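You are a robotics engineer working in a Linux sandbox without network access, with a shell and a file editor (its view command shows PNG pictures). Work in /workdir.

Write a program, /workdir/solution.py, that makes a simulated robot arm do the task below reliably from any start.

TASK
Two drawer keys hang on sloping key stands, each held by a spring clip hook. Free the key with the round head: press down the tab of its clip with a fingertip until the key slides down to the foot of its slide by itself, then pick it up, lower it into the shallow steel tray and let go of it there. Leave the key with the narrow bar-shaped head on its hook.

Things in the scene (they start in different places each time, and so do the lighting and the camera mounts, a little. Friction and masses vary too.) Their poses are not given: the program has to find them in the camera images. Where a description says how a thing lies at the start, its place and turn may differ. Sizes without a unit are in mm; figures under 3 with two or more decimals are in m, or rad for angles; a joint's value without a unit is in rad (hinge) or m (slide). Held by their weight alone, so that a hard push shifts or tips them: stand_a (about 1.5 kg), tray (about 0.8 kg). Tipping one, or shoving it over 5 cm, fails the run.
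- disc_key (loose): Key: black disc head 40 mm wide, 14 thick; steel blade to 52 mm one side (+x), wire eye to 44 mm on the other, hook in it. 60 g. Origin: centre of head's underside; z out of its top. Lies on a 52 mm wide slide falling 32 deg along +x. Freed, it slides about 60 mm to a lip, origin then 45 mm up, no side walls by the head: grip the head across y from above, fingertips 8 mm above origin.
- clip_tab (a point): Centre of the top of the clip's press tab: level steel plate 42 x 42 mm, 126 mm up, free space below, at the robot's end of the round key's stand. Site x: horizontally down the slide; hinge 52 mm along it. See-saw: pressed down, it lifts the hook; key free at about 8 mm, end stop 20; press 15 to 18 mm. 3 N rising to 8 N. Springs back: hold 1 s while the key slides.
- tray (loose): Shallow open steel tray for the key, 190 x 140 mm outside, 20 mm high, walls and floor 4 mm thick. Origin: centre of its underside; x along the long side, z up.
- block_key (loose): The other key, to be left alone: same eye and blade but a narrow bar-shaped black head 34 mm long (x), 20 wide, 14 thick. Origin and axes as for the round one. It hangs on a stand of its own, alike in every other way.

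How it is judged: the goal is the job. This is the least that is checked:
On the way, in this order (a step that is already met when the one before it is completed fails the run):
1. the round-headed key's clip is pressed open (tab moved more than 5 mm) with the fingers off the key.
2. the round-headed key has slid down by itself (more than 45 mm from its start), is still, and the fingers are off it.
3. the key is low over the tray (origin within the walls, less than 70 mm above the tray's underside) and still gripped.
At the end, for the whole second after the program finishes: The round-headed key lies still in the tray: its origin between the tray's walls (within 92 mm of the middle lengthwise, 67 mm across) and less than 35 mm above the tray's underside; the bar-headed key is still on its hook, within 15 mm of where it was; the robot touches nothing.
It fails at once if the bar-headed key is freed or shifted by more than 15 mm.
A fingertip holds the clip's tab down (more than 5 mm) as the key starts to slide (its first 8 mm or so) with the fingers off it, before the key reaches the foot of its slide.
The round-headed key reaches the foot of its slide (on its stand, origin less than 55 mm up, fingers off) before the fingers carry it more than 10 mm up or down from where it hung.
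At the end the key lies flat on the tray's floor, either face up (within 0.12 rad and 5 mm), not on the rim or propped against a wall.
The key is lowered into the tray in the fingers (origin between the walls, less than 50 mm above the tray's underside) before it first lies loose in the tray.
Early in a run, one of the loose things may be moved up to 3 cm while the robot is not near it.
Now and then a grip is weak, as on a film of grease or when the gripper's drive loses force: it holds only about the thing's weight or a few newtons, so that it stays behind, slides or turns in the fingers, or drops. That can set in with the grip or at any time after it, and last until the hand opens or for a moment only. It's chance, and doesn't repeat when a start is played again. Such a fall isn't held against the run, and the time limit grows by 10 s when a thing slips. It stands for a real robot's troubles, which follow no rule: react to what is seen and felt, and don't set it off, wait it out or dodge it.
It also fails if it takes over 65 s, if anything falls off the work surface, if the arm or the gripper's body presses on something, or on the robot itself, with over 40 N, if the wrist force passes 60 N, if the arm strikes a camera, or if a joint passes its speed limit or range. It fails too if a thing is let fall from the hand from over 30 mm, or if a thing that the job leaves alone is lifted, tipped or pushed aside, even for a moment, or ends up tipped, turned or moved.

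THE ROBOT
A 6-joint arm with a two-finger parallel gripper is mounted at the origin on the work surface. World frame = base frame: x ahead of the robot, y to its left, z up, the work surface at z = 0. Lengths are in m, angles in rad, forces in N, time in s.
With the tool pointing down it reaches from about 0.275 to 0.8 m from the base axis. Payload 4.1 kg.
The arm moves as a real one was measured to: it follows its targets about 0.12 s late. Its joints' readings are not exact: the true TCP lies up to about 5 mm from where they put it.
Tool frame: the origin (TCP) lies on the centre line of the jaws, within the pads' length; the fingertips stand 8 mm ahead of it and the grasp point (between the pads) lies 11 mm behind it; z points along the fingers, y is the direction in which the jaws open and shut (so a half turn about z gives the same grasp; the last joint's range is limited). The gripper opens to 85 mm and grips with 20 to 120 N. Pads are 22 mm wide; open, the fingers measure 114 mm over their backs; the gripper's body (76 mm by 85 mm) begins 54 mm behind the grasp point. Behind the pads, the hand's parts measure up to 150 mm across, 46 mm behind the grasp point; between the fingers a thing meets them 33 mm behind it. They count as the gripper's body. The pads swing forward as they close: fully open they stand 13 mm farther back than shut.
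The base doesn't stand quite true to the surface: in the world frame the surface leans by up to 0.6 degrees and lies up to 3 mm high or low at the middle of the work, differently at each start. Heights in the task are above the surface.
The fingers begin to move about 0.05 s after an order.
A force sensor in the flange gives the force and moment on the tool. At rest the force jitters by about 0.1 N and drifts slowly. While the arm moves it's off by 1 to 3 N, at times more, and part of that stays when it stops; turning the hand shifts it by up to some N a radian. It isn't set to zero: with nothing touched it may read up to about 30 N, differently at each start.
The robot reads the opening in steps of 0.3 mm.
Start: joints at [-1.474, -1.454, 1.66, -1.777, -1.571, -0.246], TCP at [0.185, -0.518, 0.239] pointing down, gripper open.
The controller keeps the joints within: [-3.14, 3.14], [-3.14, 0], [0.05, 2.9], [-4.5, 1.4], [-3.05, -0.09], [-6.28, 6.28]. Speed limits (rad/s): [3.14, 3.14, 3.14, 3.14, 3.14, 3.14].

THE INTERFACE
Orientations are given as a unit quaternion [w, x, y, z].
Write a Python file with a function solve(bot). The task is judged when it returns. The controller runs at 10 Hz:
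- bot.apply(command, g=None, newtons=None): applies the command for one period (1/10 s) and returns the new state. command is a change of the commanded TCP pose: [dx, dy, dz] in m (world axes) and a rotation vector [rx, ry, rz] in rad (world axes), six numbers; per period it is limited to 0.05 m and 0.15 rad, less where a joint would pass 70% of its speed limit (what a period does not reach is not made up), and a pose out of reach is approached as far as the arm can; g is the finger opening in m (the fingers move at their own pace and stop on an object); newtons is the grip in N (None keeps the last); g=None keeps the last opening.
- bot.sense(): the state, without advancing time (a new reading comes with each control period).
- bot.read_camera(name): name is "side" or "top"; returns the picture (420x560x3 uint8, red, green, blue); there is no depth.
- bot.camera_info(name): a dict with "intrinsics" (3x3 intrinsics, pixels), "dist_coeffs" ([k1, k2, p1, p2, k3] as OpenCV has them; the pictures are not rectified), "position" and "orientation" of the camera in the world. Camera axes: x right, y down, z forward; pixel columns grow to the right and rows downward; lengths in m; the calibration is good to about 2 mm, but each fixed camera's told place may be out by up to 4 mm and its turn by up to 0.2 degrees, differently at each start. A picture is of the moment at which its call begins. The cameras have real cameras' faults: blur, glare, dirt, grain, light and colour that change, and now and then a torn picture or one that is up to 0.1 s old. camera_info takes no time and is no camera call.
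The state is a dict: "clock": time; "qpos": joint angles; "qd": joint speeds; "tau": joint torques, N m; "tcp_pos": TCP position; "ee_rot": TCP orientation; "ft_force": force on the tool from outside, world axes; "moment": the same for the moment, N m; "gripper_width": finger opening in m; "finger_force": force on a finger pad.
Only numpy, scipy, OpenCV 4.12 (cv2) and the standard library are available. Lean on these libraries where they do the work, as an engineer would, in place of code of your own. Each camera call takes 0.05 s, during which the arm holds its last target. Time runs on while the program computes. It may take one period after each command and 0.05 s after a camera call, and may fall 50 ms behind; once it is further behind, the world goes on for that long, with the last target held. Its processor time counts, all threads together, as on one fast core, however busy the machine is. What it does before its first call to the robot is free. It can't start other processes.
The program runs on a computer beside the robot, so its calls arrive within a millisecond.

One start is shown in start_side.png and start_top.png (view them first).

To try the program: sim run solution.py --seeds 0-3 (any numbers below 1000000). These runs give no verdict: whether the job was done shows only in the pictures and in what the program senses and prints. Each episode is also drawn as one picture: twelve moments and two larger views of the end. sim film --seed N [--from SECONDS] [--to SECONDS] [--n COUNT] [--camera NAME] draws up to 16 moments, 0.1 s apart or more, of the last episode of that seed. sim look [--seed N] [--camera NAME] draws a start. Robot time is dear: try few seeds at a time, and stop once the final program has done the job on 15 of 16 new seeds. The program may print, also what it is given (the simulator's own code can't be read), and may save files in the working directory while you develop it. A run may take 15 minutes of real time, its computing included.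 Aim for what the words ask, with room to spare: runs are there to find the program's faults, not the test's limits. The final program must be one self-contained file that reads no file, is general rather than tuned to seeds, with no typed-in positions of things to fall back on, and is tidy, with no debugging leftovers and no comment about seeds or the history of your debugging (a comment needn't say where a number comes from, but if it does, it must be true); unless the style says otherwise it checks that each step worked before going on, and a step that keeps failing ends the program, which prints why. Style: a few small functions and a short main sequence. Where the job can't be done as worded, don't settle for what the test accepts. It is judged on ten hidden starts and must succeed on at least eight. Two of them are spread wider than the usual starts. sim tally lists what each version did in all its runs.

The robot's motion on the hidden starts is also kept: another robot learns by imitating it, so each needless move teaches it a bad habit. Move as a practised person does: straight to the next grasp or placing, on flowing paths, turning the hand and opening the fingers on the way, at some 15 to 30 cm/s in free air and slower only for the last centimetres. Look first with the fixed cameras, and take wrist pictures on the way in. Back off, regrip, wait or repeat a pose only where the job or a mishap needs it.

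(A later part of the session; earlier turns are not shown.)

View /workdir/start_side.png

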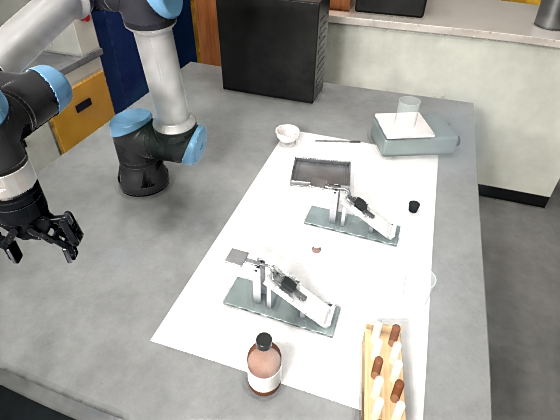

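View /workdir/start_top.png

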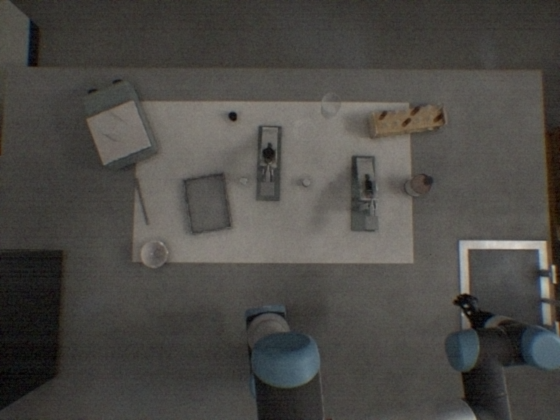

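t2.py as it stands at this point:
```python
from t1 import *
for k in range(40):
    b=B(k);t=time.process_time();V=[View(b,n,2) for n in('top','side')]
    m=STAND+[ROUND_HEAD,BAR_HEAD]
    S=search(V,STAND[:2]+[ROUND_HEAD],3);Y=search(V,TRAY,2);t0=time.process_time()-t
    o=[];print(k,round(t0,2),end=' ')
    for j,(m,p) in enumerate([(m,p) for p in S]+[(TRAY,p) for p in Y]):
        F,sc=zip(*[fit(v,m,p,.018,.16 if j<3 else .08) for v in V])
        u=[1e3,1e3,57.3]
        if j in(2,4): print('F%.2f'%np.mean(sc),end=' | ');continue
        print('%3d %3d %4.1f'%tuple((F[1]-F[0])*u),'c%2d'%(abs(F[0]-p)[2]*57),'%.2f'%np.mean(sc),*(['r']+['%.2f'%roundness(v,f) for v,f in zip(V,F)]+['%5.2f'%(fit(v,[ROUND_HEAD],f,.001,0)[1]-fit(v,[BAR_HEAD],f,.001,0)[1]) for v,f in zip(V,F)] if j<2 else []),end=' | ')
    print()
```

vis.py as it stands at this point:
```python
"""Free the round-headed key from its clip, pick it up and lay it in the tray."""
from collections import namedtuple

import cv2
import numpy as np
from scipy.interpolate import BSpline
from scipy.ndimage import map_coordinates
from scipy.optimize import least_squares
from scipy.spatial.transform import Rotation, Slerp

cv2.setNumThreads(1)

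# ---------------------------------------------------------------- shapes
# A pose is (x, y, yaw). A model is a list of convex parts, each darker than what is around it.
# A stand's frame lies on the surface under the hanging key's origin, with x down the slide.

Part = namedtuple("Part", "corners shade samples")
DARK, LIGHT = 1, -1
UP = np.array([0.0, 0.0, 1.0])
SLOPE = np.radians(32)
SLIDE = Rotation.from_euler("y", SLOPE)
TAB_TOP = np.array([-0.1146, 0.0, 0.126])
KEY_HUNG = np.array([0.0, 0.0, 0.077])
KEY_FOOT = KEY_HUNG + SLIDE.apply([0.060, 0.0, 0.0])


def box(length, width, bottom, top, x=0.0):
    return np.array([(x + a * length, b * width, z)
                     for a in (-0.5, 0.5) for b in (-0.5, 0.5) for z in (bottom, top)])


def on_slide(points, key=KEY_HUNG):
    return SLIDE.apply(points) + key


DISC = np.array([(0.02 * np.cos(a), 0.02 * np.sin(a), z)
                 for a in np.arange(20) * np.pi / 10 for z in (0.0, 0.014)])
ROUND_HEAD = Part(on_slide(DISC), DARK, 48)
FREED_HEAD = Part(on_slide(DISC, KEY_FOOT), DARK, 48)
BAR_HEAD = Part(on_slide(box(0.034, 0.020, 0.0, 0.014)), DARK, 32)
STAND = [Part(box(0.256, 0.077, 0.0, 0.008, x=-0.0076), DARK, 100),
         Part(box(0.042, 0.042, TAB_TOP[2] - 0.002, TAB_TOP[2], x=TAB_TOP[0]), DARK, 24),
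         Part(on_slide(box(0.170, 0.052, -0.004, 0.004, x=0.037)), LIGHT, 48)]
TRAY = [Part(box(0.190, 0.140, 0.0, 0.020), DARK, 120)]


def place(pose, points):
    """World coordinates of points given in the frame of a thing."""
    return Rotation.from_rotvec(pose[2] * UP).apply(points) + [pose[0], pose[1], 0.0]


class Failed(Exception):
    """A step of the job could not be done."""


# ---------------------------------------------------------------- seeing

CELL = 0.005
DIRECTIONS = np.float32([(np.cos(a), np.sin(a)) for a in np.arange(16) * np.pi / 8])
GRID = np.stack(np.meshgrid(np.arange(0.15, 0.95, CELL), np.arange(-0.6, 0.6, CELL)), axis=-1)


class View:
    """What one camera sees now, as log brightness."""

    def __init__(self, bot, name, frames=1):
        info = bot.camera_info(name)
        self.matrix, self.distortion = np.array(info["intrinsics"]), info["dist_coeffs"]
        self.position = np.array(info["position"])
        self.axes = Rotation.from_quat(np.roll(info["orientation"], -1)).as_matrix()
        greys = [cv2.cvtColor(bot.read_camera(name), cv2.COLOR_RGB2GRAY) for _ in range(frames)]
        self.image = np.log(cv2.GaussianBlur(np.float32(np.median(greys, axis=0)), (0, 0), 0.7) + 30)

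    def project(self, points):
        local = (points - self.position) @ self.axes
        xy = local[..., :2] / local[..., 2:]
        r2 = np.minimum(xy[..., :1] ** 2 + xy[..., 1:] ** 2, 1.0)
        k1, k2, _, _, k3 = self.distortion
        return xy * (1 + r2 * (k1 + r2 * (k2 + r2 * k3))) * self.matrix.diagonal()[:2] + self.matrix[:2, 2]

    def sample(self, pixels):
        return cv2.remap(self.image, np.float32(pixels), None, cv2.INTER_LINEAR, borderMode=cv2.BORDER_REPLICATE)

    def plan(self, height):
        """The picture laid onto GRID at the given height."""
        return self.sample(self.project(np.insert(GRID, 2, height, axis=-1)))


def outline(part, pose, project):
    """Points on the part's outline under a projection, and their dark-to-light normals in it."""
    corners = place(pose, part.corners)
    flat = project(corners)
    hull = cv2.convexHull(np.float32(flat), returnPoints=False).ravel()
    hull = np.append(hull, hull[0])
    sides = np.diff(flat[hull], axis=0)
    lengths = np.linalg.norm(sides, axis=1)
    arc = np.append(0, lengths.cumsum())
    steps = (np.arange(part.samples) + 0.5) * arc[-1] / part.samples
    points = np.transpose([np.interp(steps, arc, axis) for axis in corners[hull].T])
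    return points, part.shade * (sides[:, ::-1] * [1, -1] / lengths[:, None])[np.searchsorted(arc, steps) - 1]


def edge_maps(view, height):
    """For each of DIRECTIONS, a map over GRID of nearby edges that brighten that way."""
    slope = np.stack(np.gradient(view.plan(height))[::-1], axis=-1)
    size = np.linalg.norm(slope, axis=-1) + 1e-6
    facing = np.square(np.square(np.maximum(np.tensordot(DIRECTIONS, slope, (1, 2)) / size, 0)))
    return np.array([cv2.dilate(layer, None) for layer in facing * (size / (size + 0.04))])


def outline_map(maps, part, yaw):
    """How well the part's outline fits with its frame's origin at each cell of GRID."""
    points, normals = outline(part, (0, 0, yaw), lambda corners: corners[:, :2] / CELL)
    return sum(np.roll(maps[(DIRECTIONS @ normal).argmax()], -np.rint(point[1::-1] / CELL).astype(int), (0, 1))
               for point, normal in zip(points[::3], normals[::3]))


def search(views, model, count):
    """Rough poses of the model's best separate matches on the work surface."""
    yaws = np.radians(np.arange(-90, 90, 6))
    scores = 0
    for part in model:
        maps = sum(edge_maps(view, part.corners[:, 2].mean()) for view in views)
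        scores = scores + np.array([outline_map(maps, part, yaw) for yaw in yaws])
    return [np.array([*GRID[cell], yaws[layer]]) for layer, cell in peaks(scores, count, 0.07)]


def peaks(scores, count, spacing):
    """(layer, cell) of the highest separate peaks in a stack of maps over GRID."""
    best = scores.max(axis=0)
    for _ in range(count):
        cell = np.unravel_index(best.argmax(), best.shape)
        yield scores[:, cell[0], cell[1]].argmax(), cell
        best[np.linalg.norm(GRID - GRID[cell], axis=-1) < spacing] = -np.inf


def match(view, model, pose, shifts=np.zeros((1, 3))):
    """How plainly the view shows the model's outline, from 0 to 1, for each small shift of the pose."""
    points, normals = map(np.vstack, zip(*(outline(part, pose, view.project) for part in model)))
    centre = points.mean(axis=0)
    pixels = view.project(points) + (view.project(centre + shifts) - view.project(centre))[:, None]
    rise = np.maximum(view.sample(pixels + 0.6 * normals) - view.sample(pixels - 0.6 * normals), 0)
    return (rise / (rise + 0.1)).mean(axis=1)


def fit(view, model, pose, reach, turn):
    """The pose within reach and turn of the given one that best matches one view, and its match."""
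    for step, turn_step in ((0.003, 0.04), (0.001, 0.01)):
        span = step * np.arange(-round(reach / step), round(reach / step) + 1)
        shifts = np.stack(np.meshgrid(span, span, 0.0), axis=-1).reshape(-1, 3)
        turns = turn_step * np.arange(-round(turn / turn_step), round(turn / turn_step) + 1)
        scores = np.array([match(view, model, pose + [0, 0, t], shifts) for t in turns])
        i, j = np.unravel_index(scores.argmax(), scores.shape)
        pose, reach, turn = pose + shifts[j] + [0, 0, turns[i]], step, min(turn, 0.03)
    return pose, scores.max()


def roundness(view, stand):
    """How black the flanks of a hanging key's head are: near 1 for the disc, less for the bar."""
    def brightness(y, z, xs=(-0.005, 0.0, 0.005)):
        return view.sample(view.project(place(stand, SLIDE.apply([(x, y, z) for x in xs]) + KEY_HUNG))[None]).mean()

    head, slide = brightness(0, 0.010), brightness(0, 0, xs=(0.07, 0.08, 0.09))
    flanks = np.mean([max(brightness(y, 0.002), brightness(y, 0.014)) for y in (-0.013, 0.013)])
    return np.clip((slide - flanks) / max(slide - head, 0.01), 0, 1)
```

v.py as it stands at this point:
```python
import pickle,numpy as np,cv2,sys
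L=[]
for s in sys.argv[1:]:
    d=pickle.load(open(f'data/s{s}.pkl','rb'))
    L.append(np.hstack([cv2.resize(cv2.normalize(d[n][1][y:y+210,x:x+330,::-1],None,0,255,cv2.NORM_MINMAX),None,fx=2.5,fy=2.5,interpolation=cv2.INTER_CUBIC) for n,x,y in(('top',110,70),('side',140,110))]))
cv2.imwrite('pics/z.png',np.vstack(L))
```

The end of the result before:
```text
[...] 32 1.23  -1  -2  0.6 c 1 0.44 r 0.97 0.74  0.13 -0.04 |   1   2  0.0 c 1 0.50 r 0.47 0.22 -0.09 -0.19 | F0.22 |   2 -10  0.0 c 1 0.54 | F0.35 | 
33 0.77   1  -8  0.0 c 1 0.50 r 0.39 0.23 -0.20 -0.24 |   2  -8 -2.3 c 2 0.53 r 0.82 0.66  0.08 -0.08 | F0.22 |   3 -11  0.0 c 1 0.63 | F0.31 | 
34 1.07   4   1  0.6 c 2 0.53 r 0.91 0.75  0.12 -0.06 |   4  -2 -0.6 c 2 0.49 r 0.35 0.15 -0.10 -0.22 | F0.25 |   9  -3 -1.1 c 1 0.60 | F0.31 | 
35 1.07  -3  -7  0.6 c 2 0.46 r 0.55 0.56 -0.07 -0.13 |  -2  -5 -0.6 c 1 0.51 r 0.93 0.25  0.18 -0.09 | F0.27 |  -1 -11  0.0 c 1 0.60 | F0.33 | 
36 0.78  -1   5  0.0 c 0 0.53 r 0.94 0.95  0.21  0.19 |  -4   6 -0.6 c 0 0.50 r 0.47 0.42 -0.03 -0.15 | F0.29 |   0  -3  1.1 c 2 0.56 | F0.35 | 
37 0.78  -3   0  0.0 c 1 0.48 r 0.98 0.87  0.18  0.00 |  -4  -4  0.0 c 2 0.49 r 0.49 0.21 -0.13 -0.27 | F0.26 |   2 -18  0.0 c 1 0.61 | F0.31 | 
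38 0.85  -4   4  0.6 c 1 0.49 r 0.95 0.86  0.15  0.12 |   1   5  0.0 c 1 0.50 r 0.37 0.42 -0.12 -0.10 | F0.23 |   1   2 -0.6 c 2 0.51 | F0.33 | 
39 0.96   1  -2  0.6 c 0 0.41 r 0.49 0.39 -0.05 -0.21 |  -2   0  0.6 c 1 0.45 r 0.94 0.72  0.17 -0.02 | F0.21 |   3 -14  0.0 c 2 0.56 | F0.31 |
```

```bash
cd /workdir; python3 - <<'E'
s=open('vis.py').read()
s=s.replace("from scipy.ndimage import map_coordinates\nfrom scipy.optimize import least_squares\n","")
a=s.index("def outline_map");b=s.index("def peaks")
s=s[:a]+'''def search(views, model, count):
    """Rough poses of the model's best separate matches on the work surface."""
    yaws = np.radians(np.arange(-90, 90, 6))
    rows, columns, _ = GRID.shape
    scores = np.zeros((len(yaws), rows, columns), np.float32)
    for part in model:
        pad = int(np.linalg.norm(part.corners, axis=1).max() / CELL) + 1
        maps = sum(edge_maps(view, part.corners[:, 2].mean()) for view in views)
        maps = np.pad(maps, ((0, 0), (pad, pad), (pad, pad)))
        for score, yaw in zip(scores, yaws):
            points, normals = outline(part, (0, 0, yaw), lambda corners: corners[:, :2] / CELL)
            cells = np.rint(points[::3, :2] / CELL).astype(int) + pad
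            for (x, y), direction in zip(cells, (normals[::3] @ DIRECTIONS.T).argmax(axis=1)):
                score += maps[direction, y:y + rows, x:x + columns]
    return [np.array([*GRID[cell], yaws[layer]]) for layer, cell in peaks(scores, count, 0.07)]


'''+s[b:]
s=s.replace("CELL = 0.005","CELL = 0.006")
open('vis.py','w').write(s)
E
python3 t2.py | awk -F'|' '{split($1,a," ");split($2,b," ");n=split($4,c," ");print a[1],a[2],$1~/ 0\.[345][0-9] r/,$2~/ 0\.[345][0-9] r/,c[n],$5}' | paste - - - -
cat > mot.py <<'E'


class Thing:
    """A stand or the tray, fitted in each view on its own because the cameras' errors differ."""

    TRUST = np.array([(0.5, 0.75, 0.5), (0.5, 0.25, 0.5)])  # top and side, for x, y and yaw

    def __init__(self, views, model, rough):
        self.model = model
        self.poses, self.scores = map(np.array, zip(*(fit(view, model, rough, 0.018, 0.08) for view in views)))
        self.pose = (self.TRUST * self.poses).sum(axis=0)

    def follow(self, views):
        """Update the pose, from the view that shows it best, if the thing has been moved."""
        fits = [fit(view, self.model, pose, 0.003, 0) for view, pose in zip(views, self.poses)]
        if max(score / first for (_, score), first in zip(fits, self.scores)) > 0.85:
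            return False
        poses, scores = zip(*(fit(view, self.model, pose, 0.039, 0.16) for view, pose in zip(views, self.poses)))
        best = np.argmax(scores / self.scores)
        if scores[best] < 0.6 * self.scores[best]:
            return False
        shift = poses[best] - self.poses[best]
        self.poses, self.pose = self.poses + shift, self.pose + shift
        return True


def look(bot, frames=1):
    return [View(bot, name, frames) for name in ("top", "side")]


def survey(bot):
    """Find the round key's stand, the other stand and the tray."""
    def best(model, outline_model, count):
        things = [Thing(views, model, rough) for rough in search(views, outline_model, count + 1)]
        return sorted(things, key=lambda thing: -thing.scores.mean())[:count]

    for frames in (1, 3, 5):
        views = look(bot, frames)
        stands = best(STAND + [ROUND_HEAD, BAR_HEAD], STAND[:2] + [ROUND_HEAD], 2)
        tray, = best(TRAY, TRAY, 1)
        rounds = [sum(map(roundness, views, stand.poses)) for stand in stands]
        if min(thing.scores.mean() for thing in stands + [tray]) > 0.28 and np.ptp(rounds) > 0.3:
            return stands[np.argmax(rounds)], stands[np.argmin(rounds)], tray, views
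    raise Failed("could not make out the two keys and the tray")


PERIOD = 0.1
TIP = 0.008

def hand(yaw, lean=0.0):
    return Rotation.from_euler("ZYX", [yaw, lean, np.pi])

class Arm:
    def __init__(self, bot):
        self.bot, self.state = bot, bot.sense()
        self.turn = Rotation.from_quat(np.roll(self.state["ee_rot"], -1))
        self.target = self.tip

    @property
    def tip(self):
        return self.state["tcp_pos"] + self.turn.apply(TIP * UP)

    def step(self, target=None, turn=None, opening=None):
        target = self.target if target is None else target
        turn = self.turn if turn is None else turn
        shift = target - turn.apply(TIP * UP) - self.target + self.turn.apply(TIP * UP)
        self.state = self.bot.apply([*shift, *(turn * self.turn.inv()).as_rotvec()], opening, 40)
        self.target, self.turn = target, turn

    def glide(self, points, turn=None, opening=None, end_speed=0.02):
        points = np.array([self.target, *points])
        degree = min(2, len(points) - 1)
        knots = np.pad(np.linspace(0, 1, len(points) - degree + 1), degree, "edge")
        path = BSpline(knots, points, degree)(np.linspace(0, 1, 200))
        arc = np.append(0, np.linalg.norm(np.diff(path, axis=0), axis=1).cumsum())
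        turns = Slerp([0, 1], Rotation.concatenate([self.turn, self.turn if turn is None else turn]))
        done = speed = 0.0
        while done < arc[-1]:
            speed = min(0.28, speed + 0.6 * PERIOD, np.sqrt(end_speed ** 2 + 0.6 * (arc[-1] - done)))
            done = min(done + speed * PERIOD, arc[-1])
            share = np.clip(done / arc[-1] * 1.25 - 0.125, 0, 1)
            self.step(np.array([np.interp(done, arc, axis) for axis in path.T]),
                      turns(share ** 2 * (3 - 2 * share)), opening if share > 0.1 else None)

def solve(bot):
    stand,other,tray,views=survey(bot)
    arm=Arm(bot);print(stand.pose,tray.pose,arm.state['clock'])
    tab=place(stand.pose,TAB_TOP-[.005,0,0])
    arm.glide([tab+.1*UP,tab+.015*UP],hand(stand.pose[2]),0)
    print(stand.follow(look(bot)));arm.step();print('press',arm.state['clock'])
    for i in range(15): arm.step(arm.target-.002*UP)
    for i in range(7):
        arm.step();v=View(bot,'side');print(fit(v,[FREED_HEAD],stand.poses[1],.006,0)[1],end=' ')
    print(fit(v,[FREED_HEAD],stand.poses[1],.009,0)[0]-stand.poses[1])
    turn=hand(stand.pose[2],SLOPE/2);back=-turn.apply(UP)
    g=place(stand.pose,on_slide([.003,0,.008],KEY_FOOT))-.002*back
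    arm.glide([tab+.045*UP,g+.125*back,g],turn,.066)
    print('close',arm.state['clock'])
    arm.step(opening=0);print(tray.follow(look(bot)))
    for i in range(6): arm.step()
    rel=turn.inv().apply(place(stand.pose,KEY_FOOT)-g)
    turn=hand(tray.pose[2],-SLOPE/2);p=place(tray.pose,[0,0,.004])-turn.apply(rel)
    arm.glide([g+.15*UP,p+.19*UP,p+.012*UP],turn)
    arm.step();arm.step();f=arm.state['ft_force'][2];print('lower',arm.state['clock'],p)
    for i in range(14):
        arm.step(arm.target-.0015*UP)
        if arm.state['ft_force'][2]-f>3:break
    arm.step(arm.tip,opening=.056)
    for i in range(4):arm.step()
    arm.glide([arm.target-.12*turn.apply(UP)]);look(bot)
E
cat > wrap.py <<'E'

_solve=solve
def solve(bot):
    import pickle
    L=[];I=[]
    class W:
        sense=staticmethod(bot.sense);camera_info=staticmethod(bot.camera_info)
        def apply(s,c,g=None,n=None):
            if 'HOOK' in globals(): g=HOOK(L,g)
            r=bot.apply(c,g,n);L.append((c,g,r));return r
        def read_camera(s,n):
            r=bot.read_camera(n);I.append((bot.sense()['clock'],n,r));return r
    try:_solve(W())
    finally:
        k=int(abs(bot.camera_info('top')['position'][0])*1e7);print('key',k)
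        pickle.dump((L,I,{n:bot.camera_info(n) for n in('top','side')}),open(f'data/r_{k}.pkl','wb'))
E
cat > dev.sh <<'E'
S=$1; shift; cat "$@" wrap.py > dev.py; sim run dev.py --seeds $S | tee out.txt
grep -E "^seed|^ +key [0-9]" out.txt | paste - - | awk '{print $2,$NF}' | tr -d : | while read s k; do mv data/r_$k.pkl data/r$s.pkl; done
E
cat > lg.py <<'E'
import pickle,sys,numpy as np
np.set_printoptions(precision=1,suppress=True,linewidth=200)
L,I,_=pickle.load(open(f'data/r{sys.argv[1]}.pkl','rb'));p=np.array([0.18487,-0.51798,0.2393])
for c,g,r in L:
    p=p+c[:3]
    if float(sys.argv[2])<=r['clock']<=float(sys.argv[3]):print('%.2f'%r['clock'],r['tcp_pos']*1e3,(p-r['tcp_pos'])*1e3,'F',r['ft_force']-L[0][2]['ft_force'],g,'%.1f %.1f'%(r['gripper_width']*1e3,r['finger_force']))
E
bash dev.sh 1-2 vis.py mot.py; python3 lg.py 2 2 30
```

```text
0 0.42 1 1 0.63  F0.30 	1 0.43 1 1 0.50  F0.33 	2 0.37 1 1 0.56  F0.29 	3 0.28 1 1 0.60  F0.36 
4 0.31 1 1 0.58  F0.32 	5 0.43 1 1 0.54  F0.28 	6 0.42 1 1 0.54  F0.32 	7 0.35 1 1 0.54  F0.28 
8 0.36 1 1 0.51  F0.30 	9 0.4 1 1 0.52  F0.38 	10 0.44 1 1 0.54  F0.29 	11 0.39 1 1 0.44  F0.28 
12 0.43 1 1 0.55  F0.37 	13 0.39 1 1 0.55  F0.36 	14 0.4 1 1 0.50  F0.34 	15 0.27 1 1 0.52  F0.33 
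16 0.39 1 1 0.56  F0.24 	17 0.41 1 1 0.63  F0.32 	18 0.25 1 1 0.54  F0.34 	19 0.25 1 1 0.58  F0.37 
20 0.29 1 1 0.53  F0.38 	21 0.26 1 1 0.61  F0.29 	22 0.28 1 1 0.61  F0.33 	23 0.32 1 1 0.52  F0.40 
24 0.3 1 1 0.55  F0.28 	25 0.3 1 1 0.61  F0.35 	26 0.3 1 1 0.50  F0.28 	27 0.27 1 1 0.53  F0.29 
28 0.26 1 1 0.51  F0.34 	29 0.28 1 1 0.49  F0.40 	30 0.41 1 1 0.49  F0.30 	31 0.39 1 1 0.32  F0.26 
32 0.39 1 1 0.54  F0.35 	33 0.4 1 1 0.63  F0.32 	34 0.43 1 1 0.60  F0.31 	35 0.39 1 1 0.60  F0.33 
36 0.4 1 1 0.56  F0.35 	37 0.27 1 1 0.61  F0.31 	38 0.26 1 1 0.51  F0.33 	39 0.25 1 1 0.56  F0.31 
seed 1: ran (14.12 s, 0.17 s of it while the program computed)
  peaks (forces smoothed over 0.04 s; joint_speed as a share of its limit): {'wrist_N': 6.97, 'joint_speed': 0.43}
  printed:
    [ 0.58       -0.0115     -0.18943951] [ 0.6445 -0.1775  0.015 ] 0.2667
    False
    press 3.1667
    0.7513056 0.7513835 0.74760133 0.7465612 0.7473075 0.75101835 0.7503851 [ 0.003 -0.005  0.   ]
    close 7.3167
    True
    lower 10.3167 [ 0.67105088 -0.18744673  0.01007748]
    key 3772354
seed 2: ran (14.3 s, 0.35 s of it while the program computed)
  peaks (forces smoothed over 0.04 s; joint_speed as a share of its limit): {'wrist_N': 7.92, 'joint_speed': 0.37}
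  printed:
    [ 0.5795     -0.235       0.15443951] [ 0.551       0.3605     -0.13971976] 0.375
    False
    press 2.575
    0.7421665 0.74005824 0.7388422 0.7399349 0.7399556 0.7397539 0.73985386 [0.004 0.001 0.   ]
    close 6.725
    True
    lower 11.0 [0.56752144 0.35604062 0.01007748]
    key 3742807
seed 1 drawn, picture: /workdir/pics/film_42_1.png
seed 2 drawn, picture: /workdir/pics/film_42_2.png
2 run
2.08 [ 447.9 -266.6  181.4] [  9.    9.  -12.2] F [ 0.1  2.8 -0.6] 0 0.0 0.0
2.17 [ 455.3 -259.3  170.6] [  5.    5.  -11.8] F [0.2 3.2 0.1] 0 0.0 0.0
2.27 [ 459.3 -255.3  160.4] [ 2.   1.9 -9.5] F [ 0.2  2.6 -0.3] 0 0.0 0.0
2.38 [ 460.8 -253.8  153. ] [ 0.5  0.4 -4. ] F [-0.5  2.6 -0.7] 0 0.0 0.0
2.58 [ 461.3 -253.4  149.1] [ 0.  -0.  -0.1] F [-0.3  2.7 -0.2] None 0.0 0.0
2.67 [ 461.3 -253.4  148.7] [-0.   0.  -1.7] F [-0.8  2.4 -0.1] None 0.0 0.0
2.77 [ 461.3 -253.4  147.2] [-0.   0.  -2.2] F [-0.   2.9 -0. ] None 0.0 0.0
2.88 [ 461.3 -253.4  145.2] [-0.   0.  -2.2] F [-0.6  2.5 -0.4] None 0.0 0.0
2.98 [ 461.3 -253.4  143.2] [-0.   0.  -2.2] F [-0.2  2.3  0. ] None 0.0 0.0
3.08 [ 461.3 -253.4  141.2] [-0.   0.  -2.2] F [-0.4  2.   0.1] None 0.0 0.0
3.17 [ 461.3 -253.4  139.2] [-0.   0.  -2.2] F [-0.2  2.2  0.3] None 0.0 0.0
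3.27 [ 461.3 -253.4  137.2] [-0.   0.  -2.3] F [-0.4  2.2 -0.1] None 0.0 0.0
3.38 [ 461.3 -253.4  135.2] [-0.   0.  -2.2] F [-0.1  2.3  0.6] None 0.0 0.0
3.48 [ 461.3 -253.5  133.3] [ 0.   0.1 -2.3] F [-3.4  3.1  4.5] None -0.0 2.0
3.58 [ 461.2 -253.5  131.4] [ 0.1  0.1 -2.4] F [-3.5  2.8  5.2] None -0.0 2.4
3.67 [ 461.2 -253.6  129.5] [ 0.1  0.2 -2.5] F [-4.1  1.9  5.3] None -0.0 2.7
3.77 [ 461.2 -253.6  127.5] [ 0.1  0.2 -2.5] F [-4.5  2.7  6.1] None -0.0 3.0
3.88 [ 461.2 -253.6  125.6] [ 0.1  0.2 -2.6] F [-4.2  2.7  6.5] None -0.0 3.3
3.98 [ 461.4 -253.6  123.6] [-0.   0.2 -2.6] F [-3.   2.8  6.9] None -0.0 3.5
4.08 [ 461.4 -253.6  121.7] [-0.1  0.2 -2.7] F [-1.5  2.7  7.4] None -0.0 3.7
4.17 [ 461.5 -253.6  120.1] [-0.2  0.2 -1.1] F [-1.5  2.8  7.9] None -0.0 3.8
4.33 [ 461.6 -253.6  119.6] [-0.3  0.2 -0.6] F [-1.   3.2  8. ] None -0.0 3.8
4.47 [ 461.6 -253.6  119.6] [-0.3  0.2 -0.6] F [-1.   3.4  8.3] None -0.0 3.8
4.62 [ 461.6 -253.6  119.6] [-0.3  0.2 -0.6] F [-0.7  3.4  8.1] None -0.0 3.8
4.78 [ 461.6 -253.6  119.6] [-0.3  0.2 -0.6] F [-0.4  3.3  8.3] None -0.0 3.8
4.92 [ 461.6 -253.6  119.6] [-0.3  0.2 -0.6] F [-1.   3.3  8.5] None -0.0 3.8
5.08 [ 461.6 -253.6  119.6] [-0.3  0.2 -0.6] F [-1.   3.6  8.5] None -0.0 3.8
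5.22 [ 461.5 -253.6  120.5] [0.1 0.2 4.5] F [-2.2  2.6  6.5] None -0.0 3.6
5.33 [ 461.8 -253.5  125.8] [ 2.3  0.5 10.9] F [-3.9  1.7  4.1] None -0.0 2.8
5.42 [ 464.9 -253.   136.3] [ 8.   1.4 15.8] F [-1.   3.1 -1. ] None -0.0 0.0
5.53 [ 474.1 -251.7  150.2] [18.   3.1 15.9] F [-3.   2.3 -0.5] 0.066 6.0 0.0
5.62 [ 491.8 -249.3  163.6] [26.9  4.8 10.6] F [-1.7  2.3  0.8] 0.066 20.8 0.0
5.72 [ 516.3 -245.7  172.7] [30.2  5.6  4.7] F [-0.3  2.   1.2] 0.066 35.9 0.0
5.83 [ 543.4 -241.6  176.9] [31.1  5.8  0.6] F [-0.5  2.3  0.4] 0.066 50.7 0.0
5.92 [ 571.3 -237.2  177.2] [30.8  5.8 -4.4] F [-1.3  0.9  1. ] 0.066 64.9 0.0
6.03 [ 598.6 -233.   172.5] [ 28.    5.3 -13. ] F [0.1 2.8 1.5] 0.066 66.2 0.0
6.12 [ 622.3 -229.1  160.1] [ 18.9   3.7 -21.5] F [0.9 2.4 0.9] 0.066 66.2 0.0
6.22 [ 637.6 -226.3  140.7] [  8.5   1.6 -24.1] F [ 0.9  2.8 -0.2] 0.066 66.2 0.0
6.33 [ 644.3 -225.   119.4] [  1.8   0.3 -22. ] F [ 0.5  2.9 -0.9] 0.066 66.2 0.0
6.42 [ 645.4 -224.7  100. ] [ -1.5  -0.3 -18.5] F [ 0.5  2.  -1.1] 0.066 66.2 0.0
6.53 [ 644.  -225.    83.9] [ -2.6  -0.4 -14.8] F [ 0.5  1.9 -1.4] 0.066 66.2 0.0
6.62 [ 641.7 -225.3   71.2] [ -2.5  -0.4 -11. ] F [-0.3  1.8 -0.6] 0.066 66.2 0.0
6.72 [ 639.6 -225.6   62.1] [-1.5 -0.3 -6. ] F [ 0.1  3.3 -1.3] 0.066 66.2 0.0
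6.83 [ 638.4 -225.8   57.5] [-0.3 -0.1 -1.3] F [-0.1  2.4 -0.5] 0 60.2 0.0
7.10 [ 638.3 -225.9   56.6] [-0.2  0.1 -0.4] F [-0.2  2.8  3.5] None 37.5 39.8
7.20 [ 638.3 -225.9   56.6] [-0.2  0.1 -0.4] F [0.1 2.5 3.8] None 37.5 39.8
7.30 [ 638.3 -225.9   56.6] [-0.2  0.1 -0.4] F [0.1 2.9 3.6] None 37.5 39.8
7.40 [ 638.3 -225.9   56.6] [-0.2  0.1 -0.4] F [-0.1  2.7  3.8] None 37.5 39.8
7.50 [ 638.3 -225.9   56.6] [-0.2  0.1 -0.4] F [-0.1  2.7  3.8] None 37.5 39.8
7.60 [ 638.3 -225.9   56.6] [-0.2  0.1 -0.4] F [-0.2  3.   3.7] None 37.5 39.8
7.70 [ 638.1 -225.8   57.3] [0.  0.  4.9] F [-0.1  2.8 -2.1] None 37.5 40.1
7.80 [ 637.9 -225.5   62.5] [ 0.1  0.7 11.6] F [-0.6  2.3 -1.9] None 37.5 40.1
7.90 [ 637.8 -224.3   73.7] [-0.2  3.1 18. ] F [-1.5  1.3 -2.3] None 37.5 40.1
8.00 [ 637.4 -220.6   90.5] [-0.9  8.3 23.5] F [ 0.   1.7 -1.3] None 37.5 40.1
8.10 [ 636.6 -212.   111.5] [-1.9 15.8 25.2] F [0.8 1.  0.1] None 37.5 40.1
8.20 [ 635.  -197.1  133.3] [-2.9 21.7 21.9] F [ 0.3  1.4 -0.4] None 37.5 40.1
8.30 [ 632.7 -177.2  152.1] [-3.5 25.6 17.5] F [-0.3  2.7 -0.7] None 37.5 40.1
8.40 [ 630.  -154.   167.2] [-3.9 27.9 13.5] F [ 0.6  2.2 -0.9] None 37.5 40.1
8.50 [ 626.9 -128.9  178.9] [-4.1 29.3 10.3] F [ 0.4  1.2 -1.2] None 37.5 40.1
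8.60 [ 623.6 -102.6  187.7] [-4.2 30.   7.8] F [ 0.7  1.9 -1.5] None 37.5 40.1
8.70 [620.3 -75.6 194.4] [-4.3 30.5  5.7] F [ 0.4  1.9 -1.1] None 37.5 40.1
8.80 [616.8 -48.3 199.3] [-4.4 30.8  4.1] F [0.2 1.9 0.1] None 37.5 40.1
8.90 [613.3 -20.8 202.8] [-4.4 30.9  2.8] F [ 0.3  2.5 -0.5] None 37.5 40.1
9.00 [609.8   6.9 205.1] [-4.5 31.   1.7] F [-1.3  2.  -0.7] None 37.5 40.1
9.10 [606.2  34.7 206.5] [-4.5 31.1  0.8] F [-0.3  1.6 -0.6] None 37.5 40.1
9.20 [602.7  62.4 207. ] [-4.5 31.1 -0.1] F [ 0.6  2.7 -2. ] None 37.5 40.1
9.30 [599.1  90.2 206.7] [-4.5 31.1 -1.1] F [ 0.3  1.7 -0.6] None 37.5 40.1
9.40 [595.5 118.  205.4] [-4.5 31.  -2.3] F [0.  2.6 0.4] None 37.5 40.1
9.50 [592.  145.7 203.1] [-4.5 30.9 -3.7] F [ 0.   1.2 -1.1] None 37.5 40.1
9.60 [588.5 173.2 199.4] [-4.4 30.7 -5.4] F [ 0.3  0.5 -0.9] None 37.5 40.1
9.70 [585.  200.5 194.1] [-4.3 30.3 -7.5] F [0.7 1.1 0.4] None 37.5 40.1
9.80 [581.6 227.3 186.9] [ -4.2  29.5 -10. ] F [-0.   1.  -0.2] None 37.5 40.1
9.90 [578.4 253.4 177.4] [ -4.   28.3 -13.2] F [-0.2  1.6  0.3] None 37.5 40.1
10.00 [575.3 278.3 165.1] [ -3.7  26.2 -16.9] F [-1.3  2.5  1.5] None 37.5 40.1
10.10 [572.5 301.1 149.4] [ -3.3  23.  -21. ] F [0.  1.6 0.1] None 37.5 40.1
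10.20 [570.  320.7 130.4] [ -2.5  17.5 -23. ] F [-1.   1.7  0.5] None 37.5 40.1
10.30 [568.  335.4 110. ] [ -1.6  11.7 -22.7] F [ 0.4  2.  -0.7] None 37.5 40.1
10.40 [566.8 345.2  90. ] [ -1.    7.1 -20.8] F [-0.9  2.4 -0.5] None 37.5 40.1
10.50 [566.  351.1  71.8] [ -0.5   3.8 -17.9] F [-0.6  2.5  0.1] None 37.5 40.1
10.60 [565.6 354.2  56.2] [ -0.2   1.8 -14.5] F [-0.6  2.2 -0.3] None 37.5 40.1
10.70 [565.3 355.6  43.7] [  0.    0.7 -10.7] F [ 0.5  3.  -0.5] None 37.5 40.1
10.80 [565.2 356.1  35.1] [ 0.1  0.2 -5.3] F [-0.5  1.8  0.1] None 37.5 40.1
10.90 [565.2 356.2  30.8] [ 0.2  0.1 -1. ] F [ 0.   1.8 -0.1] None 37.5 40.1
11.00 [565.2 356.3  29.8] [ 0.1  0.  -0.1] F [ 0.   1.8 -0.2] None 37.5 40.1
11.10 [565.3 356.3  29.5] [ 0.   0.  -1.2] F [-0.2  1.9  0.2] None 37.5 40.1
11.20 [565.3 356.3  28.3] [ 0.  -0.  -1.6] F [-0.2  2.3  0.5] None 37.5 40.1
11.30 [565.3 356.3  26.9] [ 0.   0.  -1.6] F [-0.4  2.1  0.5] None 37.5 40.1
11.40 [565.3 356.3  25.4] [ 0.   0.  -1.6] F [-0.2  1.9  0.2] None 37.5 40.1
11.50 [565.3 356.3  23.9] [ 0.   0.  -1.6] F [-1.1  0.6  4.1] None 37.5 40.5
11.60 [565.5 356.4  23.3] [-0.1 -0.   0.6] F [-0.7  2.  -0. ] 0.056 43.5 0.0
11.70 [565.3 356.3  23.6] [0.  0.  0.3] F [-0.3  1.9  0.5] None 55.8 0.0
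11.80 [565.3 356.3  23.9] [-0. -0.  0.] F [-0.4  2.3  0.5] None 56.1 0.0
11.90 [565.3 356.3  23.9] [-0. -0. -0.] F [-0.   1.8  0.7] None 56.1 0.0
12.00 [565.3 356.3  23.9] [-0. -0. -0.] F [0.3 1.9 0.5] None 56.1 0.0
12.10 [564.9 356.3  24.8] [-1.2  0.2  4.9] F [ 0.   2.1 -0.5] None 56.1 0.0
12.20 [563.4 356.4  30. ] [-3.   0.5 11.2] F [ 0.1  1.4 -0.5] None 56.1 0.0
12.30 [560.3 356.9  40.9] [-4.8  0.7 17.6] F [ 0.2  2.  -0.3] None 56.1 0.0
12.40 [555.8 357.5  57.3] [-6.4  0.9 22.9] F [-0.1  2.5  0. ] None 56.1 0.0
12.50 [550.3 358.4  77.3] [-6.3  0.7 21.4] F [0.4 0.7 0.1] None 56.1 0.0
12.60 [545.1 359.1  96. ] [-5.5  0.5 18.2] F [-0.9  1.4  0.1] None 56.1 0.0
12.70 [540.6 359.7 111.7] [-4.4  0.4 14.6] F [-0.3  1.1  1.2] None 56.1 0.0
12.80 [537.  360.2 124.3] [-3.3  0.3 10.9] F [-0.1  2.4  0.6] None 56.1 0.0
12.90 [534.4 360.5 133.3] [-1.9  0.1  6. ] F [-0.5  2.3  0.5] None 56.1 0.0
mv: cannot stat 'data/r_/workdir/pics/film_42_2.png.pkl': No such file or directory
```

View /workdir/pics/film_42_2.png

```bash
cd /workdir; sed -i 's/"^seed|/"^seed [0-9]+:|/' dev.sh; python3 lg.py 1 3 5; python3 lg.py 1 7 8.5;python3 lg.py 1 10 11.5
cat > w.py <<'E'
import pickle,numpy as np,cv2,sys
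R=[]
for s in sys.argv[1:]:
    L,I,_=pickle.load(open(f'data/r{s}.pkl','rb'))
    P=[(I[i],I[i+1]) for i in range(len(I)-1) if I[i][1]=='top' and I[i+1][1]=='side'][1:]
    P=P[-3:]
    for j,(x,y) in enumerate(((110,70),(140,110))):
        R.append(np.hstack([cv2.putText(cv2.resize(cv2.normalize(p[j][2][y:y+210,x:x+330,::-1],None,0,255,cv2.NORM_MINMAX),None,fx=1.9,fy=1.9,interpolation=cv2.INTER_CUBIC),'%s %.1f'%(s,p[j][0]),(5,20),0,.7,(0,0,255),2) for p in P]))
cv2.imwrite('pics/z.png',np.vstack(R))
E
python3 w.py 1 2
```

View /workdir/pics/z.png

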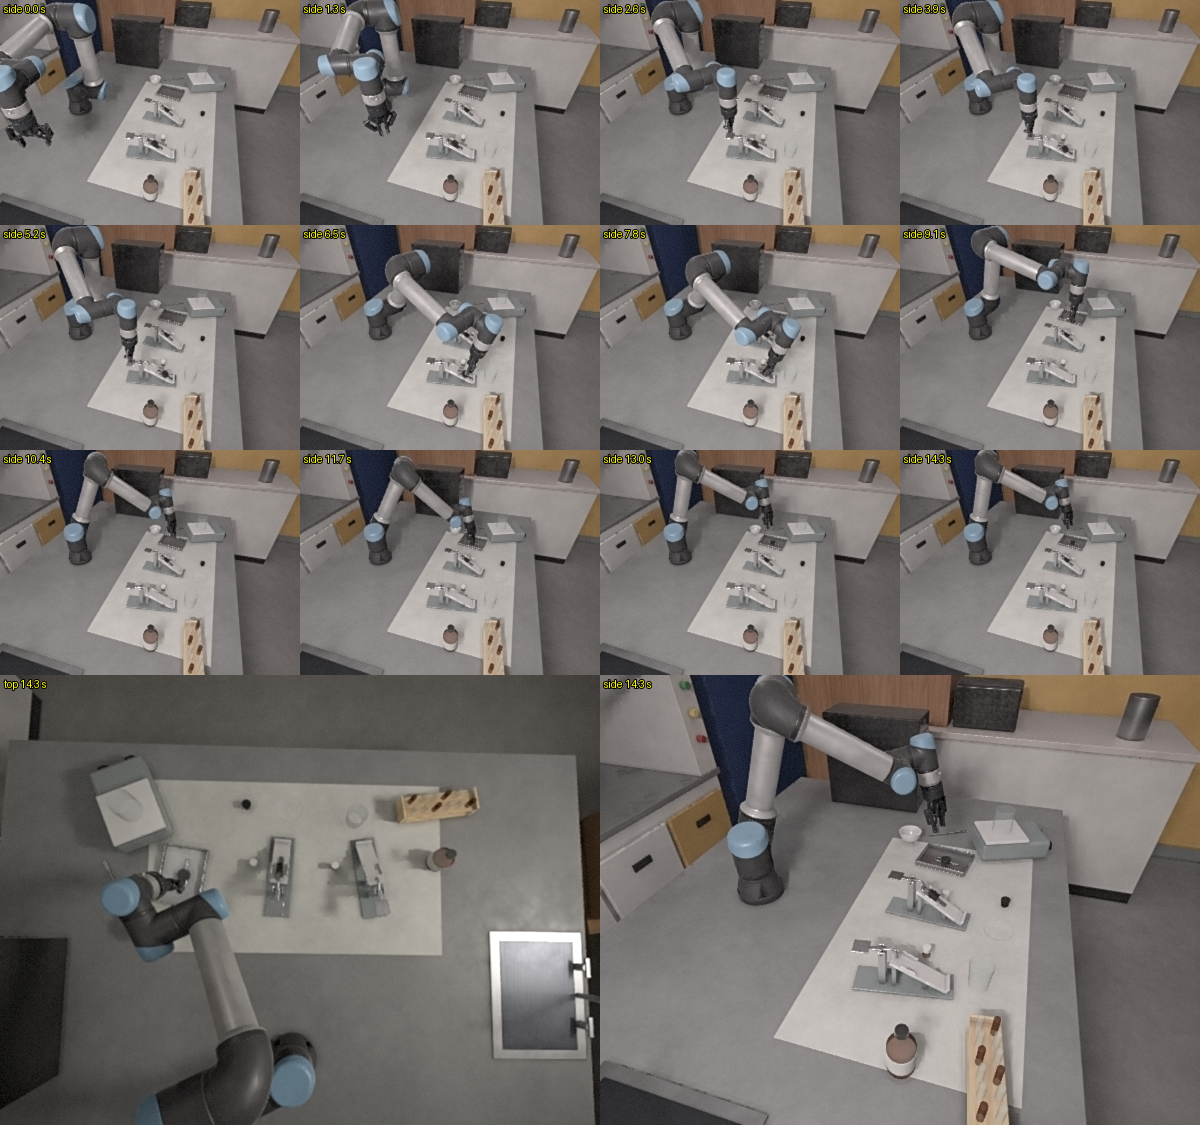

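```text
3.17 [462.4  11.  149.3] [ 0.1  0.  -0.3] F [2.3 6.3 0.3] None 0.0 0.0
3.27 [462.6  11.  148.7] [-0.   0.  -1.7] F [2.5 6.4 0.4] None 0.0 0.0
3.37 [462.6  11.  147.2] [-0.   0.  -2.2] F [2.1 6.6 0.6] None 0.0 0.0
3.47 [462.5  11.  145.2] [-0.   0.  -2.2] F [2.7 6.3 0.7] None 0.0 0.0
3.57 [462.5  11.  143.2] [-0.   0.  -2.2] F [ 2.5  6.4 -0.2] None 0.0 0.0
3.67 [462.5  11.  141.2] [-0.   0.  -2.2] F [2.3 6.6 0.2] None 0.0 0.0
3.77 [462.5  11.  139.2] [-0.   0.  -2.2] F [ 2.3  7.  -0.4] None 0.0 0.0
3.87 [462.5  11.  137.2] [-0.  -0.  -2.2] F [2.3 6.6 0.1] None 0.0 0.0
3.97 [462.5  11.  135.3] [ 0.  -0.  -2.3] F [-0.3  6.9  3.7] None 0.0 1.7
4.07 [462.4  11.1 133.3] [ 0.2 -0.  -2.3] F [-1.8  7.7  4.4] None 0.0 2.1
4.17 [462.3  11.1 131.3] [ 0.2 -0.1 -2.3] F [-2.5  7.3  4.5] None 0.0 2.3
4.27 [462.3  11.1 129.3] [ 0.2 -0.1 -2.3] F [-2.3  7.1  5.1] None -0.0 2.5
4.37 [462.3  11.1 127.3] [ 0.2 -0.  -2.3] F [-2.6  7.1  5.5] None -0.0 2.8
4.47 [462.4  11.1 125.3] [ 0.1 -0.  -2.3] F [-0.8  7.   5.4] None -0.0 2.9
4.57 [462.5  11.  123.4] [ 0.  -0.  -2.4] F [-0.6  7.2  5.8] None -0.0 3.1
4.67 [462.6  11.  121.5] [-0.1  0.  -2.5] F [0.1 6.6 6.4] None -0.0 3.2
4.77 [462.7  11.  119.9] [-0.2  0.  -0.9] F [1.5 7.3 6.7] None -0.0 3.2
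4.92 [462.8  11.  119.4] [-0.3  0.1 -0.5] F [1.9 6.7 7. ] None -0.0 3.2
7.02 [645.5 -24.1 100. ] [ -1.4   0.3 -18.5] F [ 4.1  5.7 -1.9] 0.066 66.2 0.0
7.12 [644.1 -23.9  83.9] [ -2.5   0.5 -14.9] F [ 2.9  7.1 -1.2] 0.066 66.2 0.0
7.22 [641.8 -23.4  71.2] [ -2.5   0.5 -11. ] F [ 3.8  6.7 -2. ] 0.066 66.2 0.0
7.32 [639.7 -23.   62.2] [-1.5  0.3 -6. ] F [ 3.2  5.7 -1.4] 0.066 66.2 0.0
7.42 [638.5 -22.7  57.5] [-0.3  0.  -1.4] F [ 3.   6.  -2.2] 0 60.2 0.0
7.62 [638.4 -22.7  56.5] [-0.2  0.1 -0.4] F [3.2 6.5 2.4] None 37.8 39.9
7.72 [638.4 -22.7  56.5] [-0.2  0.1 -0.4] F [3.5 6.2 2.9] None 37.8 39.9
7.82 [638.4 -22.7  56.5] [-0.2  0.1 -0.4] F [3.4 6.1 3. ] None 37.8 39.9
7.92 [638.4 -22.7  56.5] [-0.2  0.1 -0.4] F [3.2 6.2 2.6] None 37.8 39.9
8.02 [638.4 -22.7  56.5] [-0.2  0.1 -0.4] F [3.4 6.2 3. ] None 37.8 39.9
8.12 [638.4 -22.7  56.5] [-0.2  0.1 -0.4] F [3.2 6.1 3. ] None 37.8 39.9
8.22 [638.2 -22.7  57.3] [ 0.1 -0.   4.9] F [ 3.5  6.7 -3.4] None 37.8 40.1
8.32 [638.1 -22.7  62.6] [ 0.2 -0.3 11.6] F [ 3.1  5.9 -3.1] None 37.8 40.1
8.42 [638.2 -23.1  73.9] [ 0.3 -1.  18.3] F [ 3.6  6.2 -2.3] None 37.8 40.1
10.02 [ 668.7 -187.3   41.3] [ 0.1 -0.2 -9.8] F [0.8 8.1 0.7] None 37.8 40.1
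10.12 [ 668.7 -187.4   33.5] [ 0.1 -0.1 -3.8] F [0.8 7.4 0.6] None 37.8 40.1
10.22 [ 668.7 -187.4   30.4] [ 0.2 -0.1 -0.6] F [1.4 7.2 0.6] None 37.8 40.1
10.32 [ 668.8 -187.5   29.8] [ 0.1 -0.  -0. ] F [1.  7.3 1.3] None 37.8 40.1
10.42 [ 668.8 -187.5   29.5] [ 0.  -0.  -1.2] F [1.  7.7 1.3] None 37.8 40.1
10.52 [ 668.8 -187.5   28.3] [ 0.  -0.  -1.6] F [1.1 7.4 1.7] None 37.8 40.1
10.62 [ 668.8 -187.5   26.9] [ 0.  -0.  -1.6] F [1.4 7.8 1.1] None 37.8 40.1
10.72 [ 668.8 -187.5   25.4] [ 0.  -0.  -1.6] F [0.6 7.3 1.4] None 37.8 40.1
10.82 [ 668.8 -187.5   23.9] [ 0.  -0.  -1.6] F [0.9 7.8 1.4] None 37.8 40.1
10.92 [ 668.8 -187.5   22.4] [ 0.  -0.  -1.6] F [1.  7.7 1.1] None 37.8 40.1
11.02 [ 668.8 -187.5   20.9] [ 0.  -0.  -1.6] F [0.9 7.7 1.4] None 37.8 40.1
11.12 [ 668.8 -187.5   19.4] [ 0.  -0.  -1.6] F [0.9 7.5 1.2] None 37.8 40.1
11.22 [ 668.8 -187.5   17.9] [ 0.  -0.  -1.6] F [0.8 7.5 1.8] None 37.8 40.1
11.32 [ 668.8 -187.5   16.4] [ 0.  -0.  -1.6] F [-0.4  8.5  7.5] None 37.8 40.7
11.42 [ 669.  -187.5   15.8] [-0.1  0.1  0.6] F [0.7 7.5 1.3] 0.056 43.8 0.0
```

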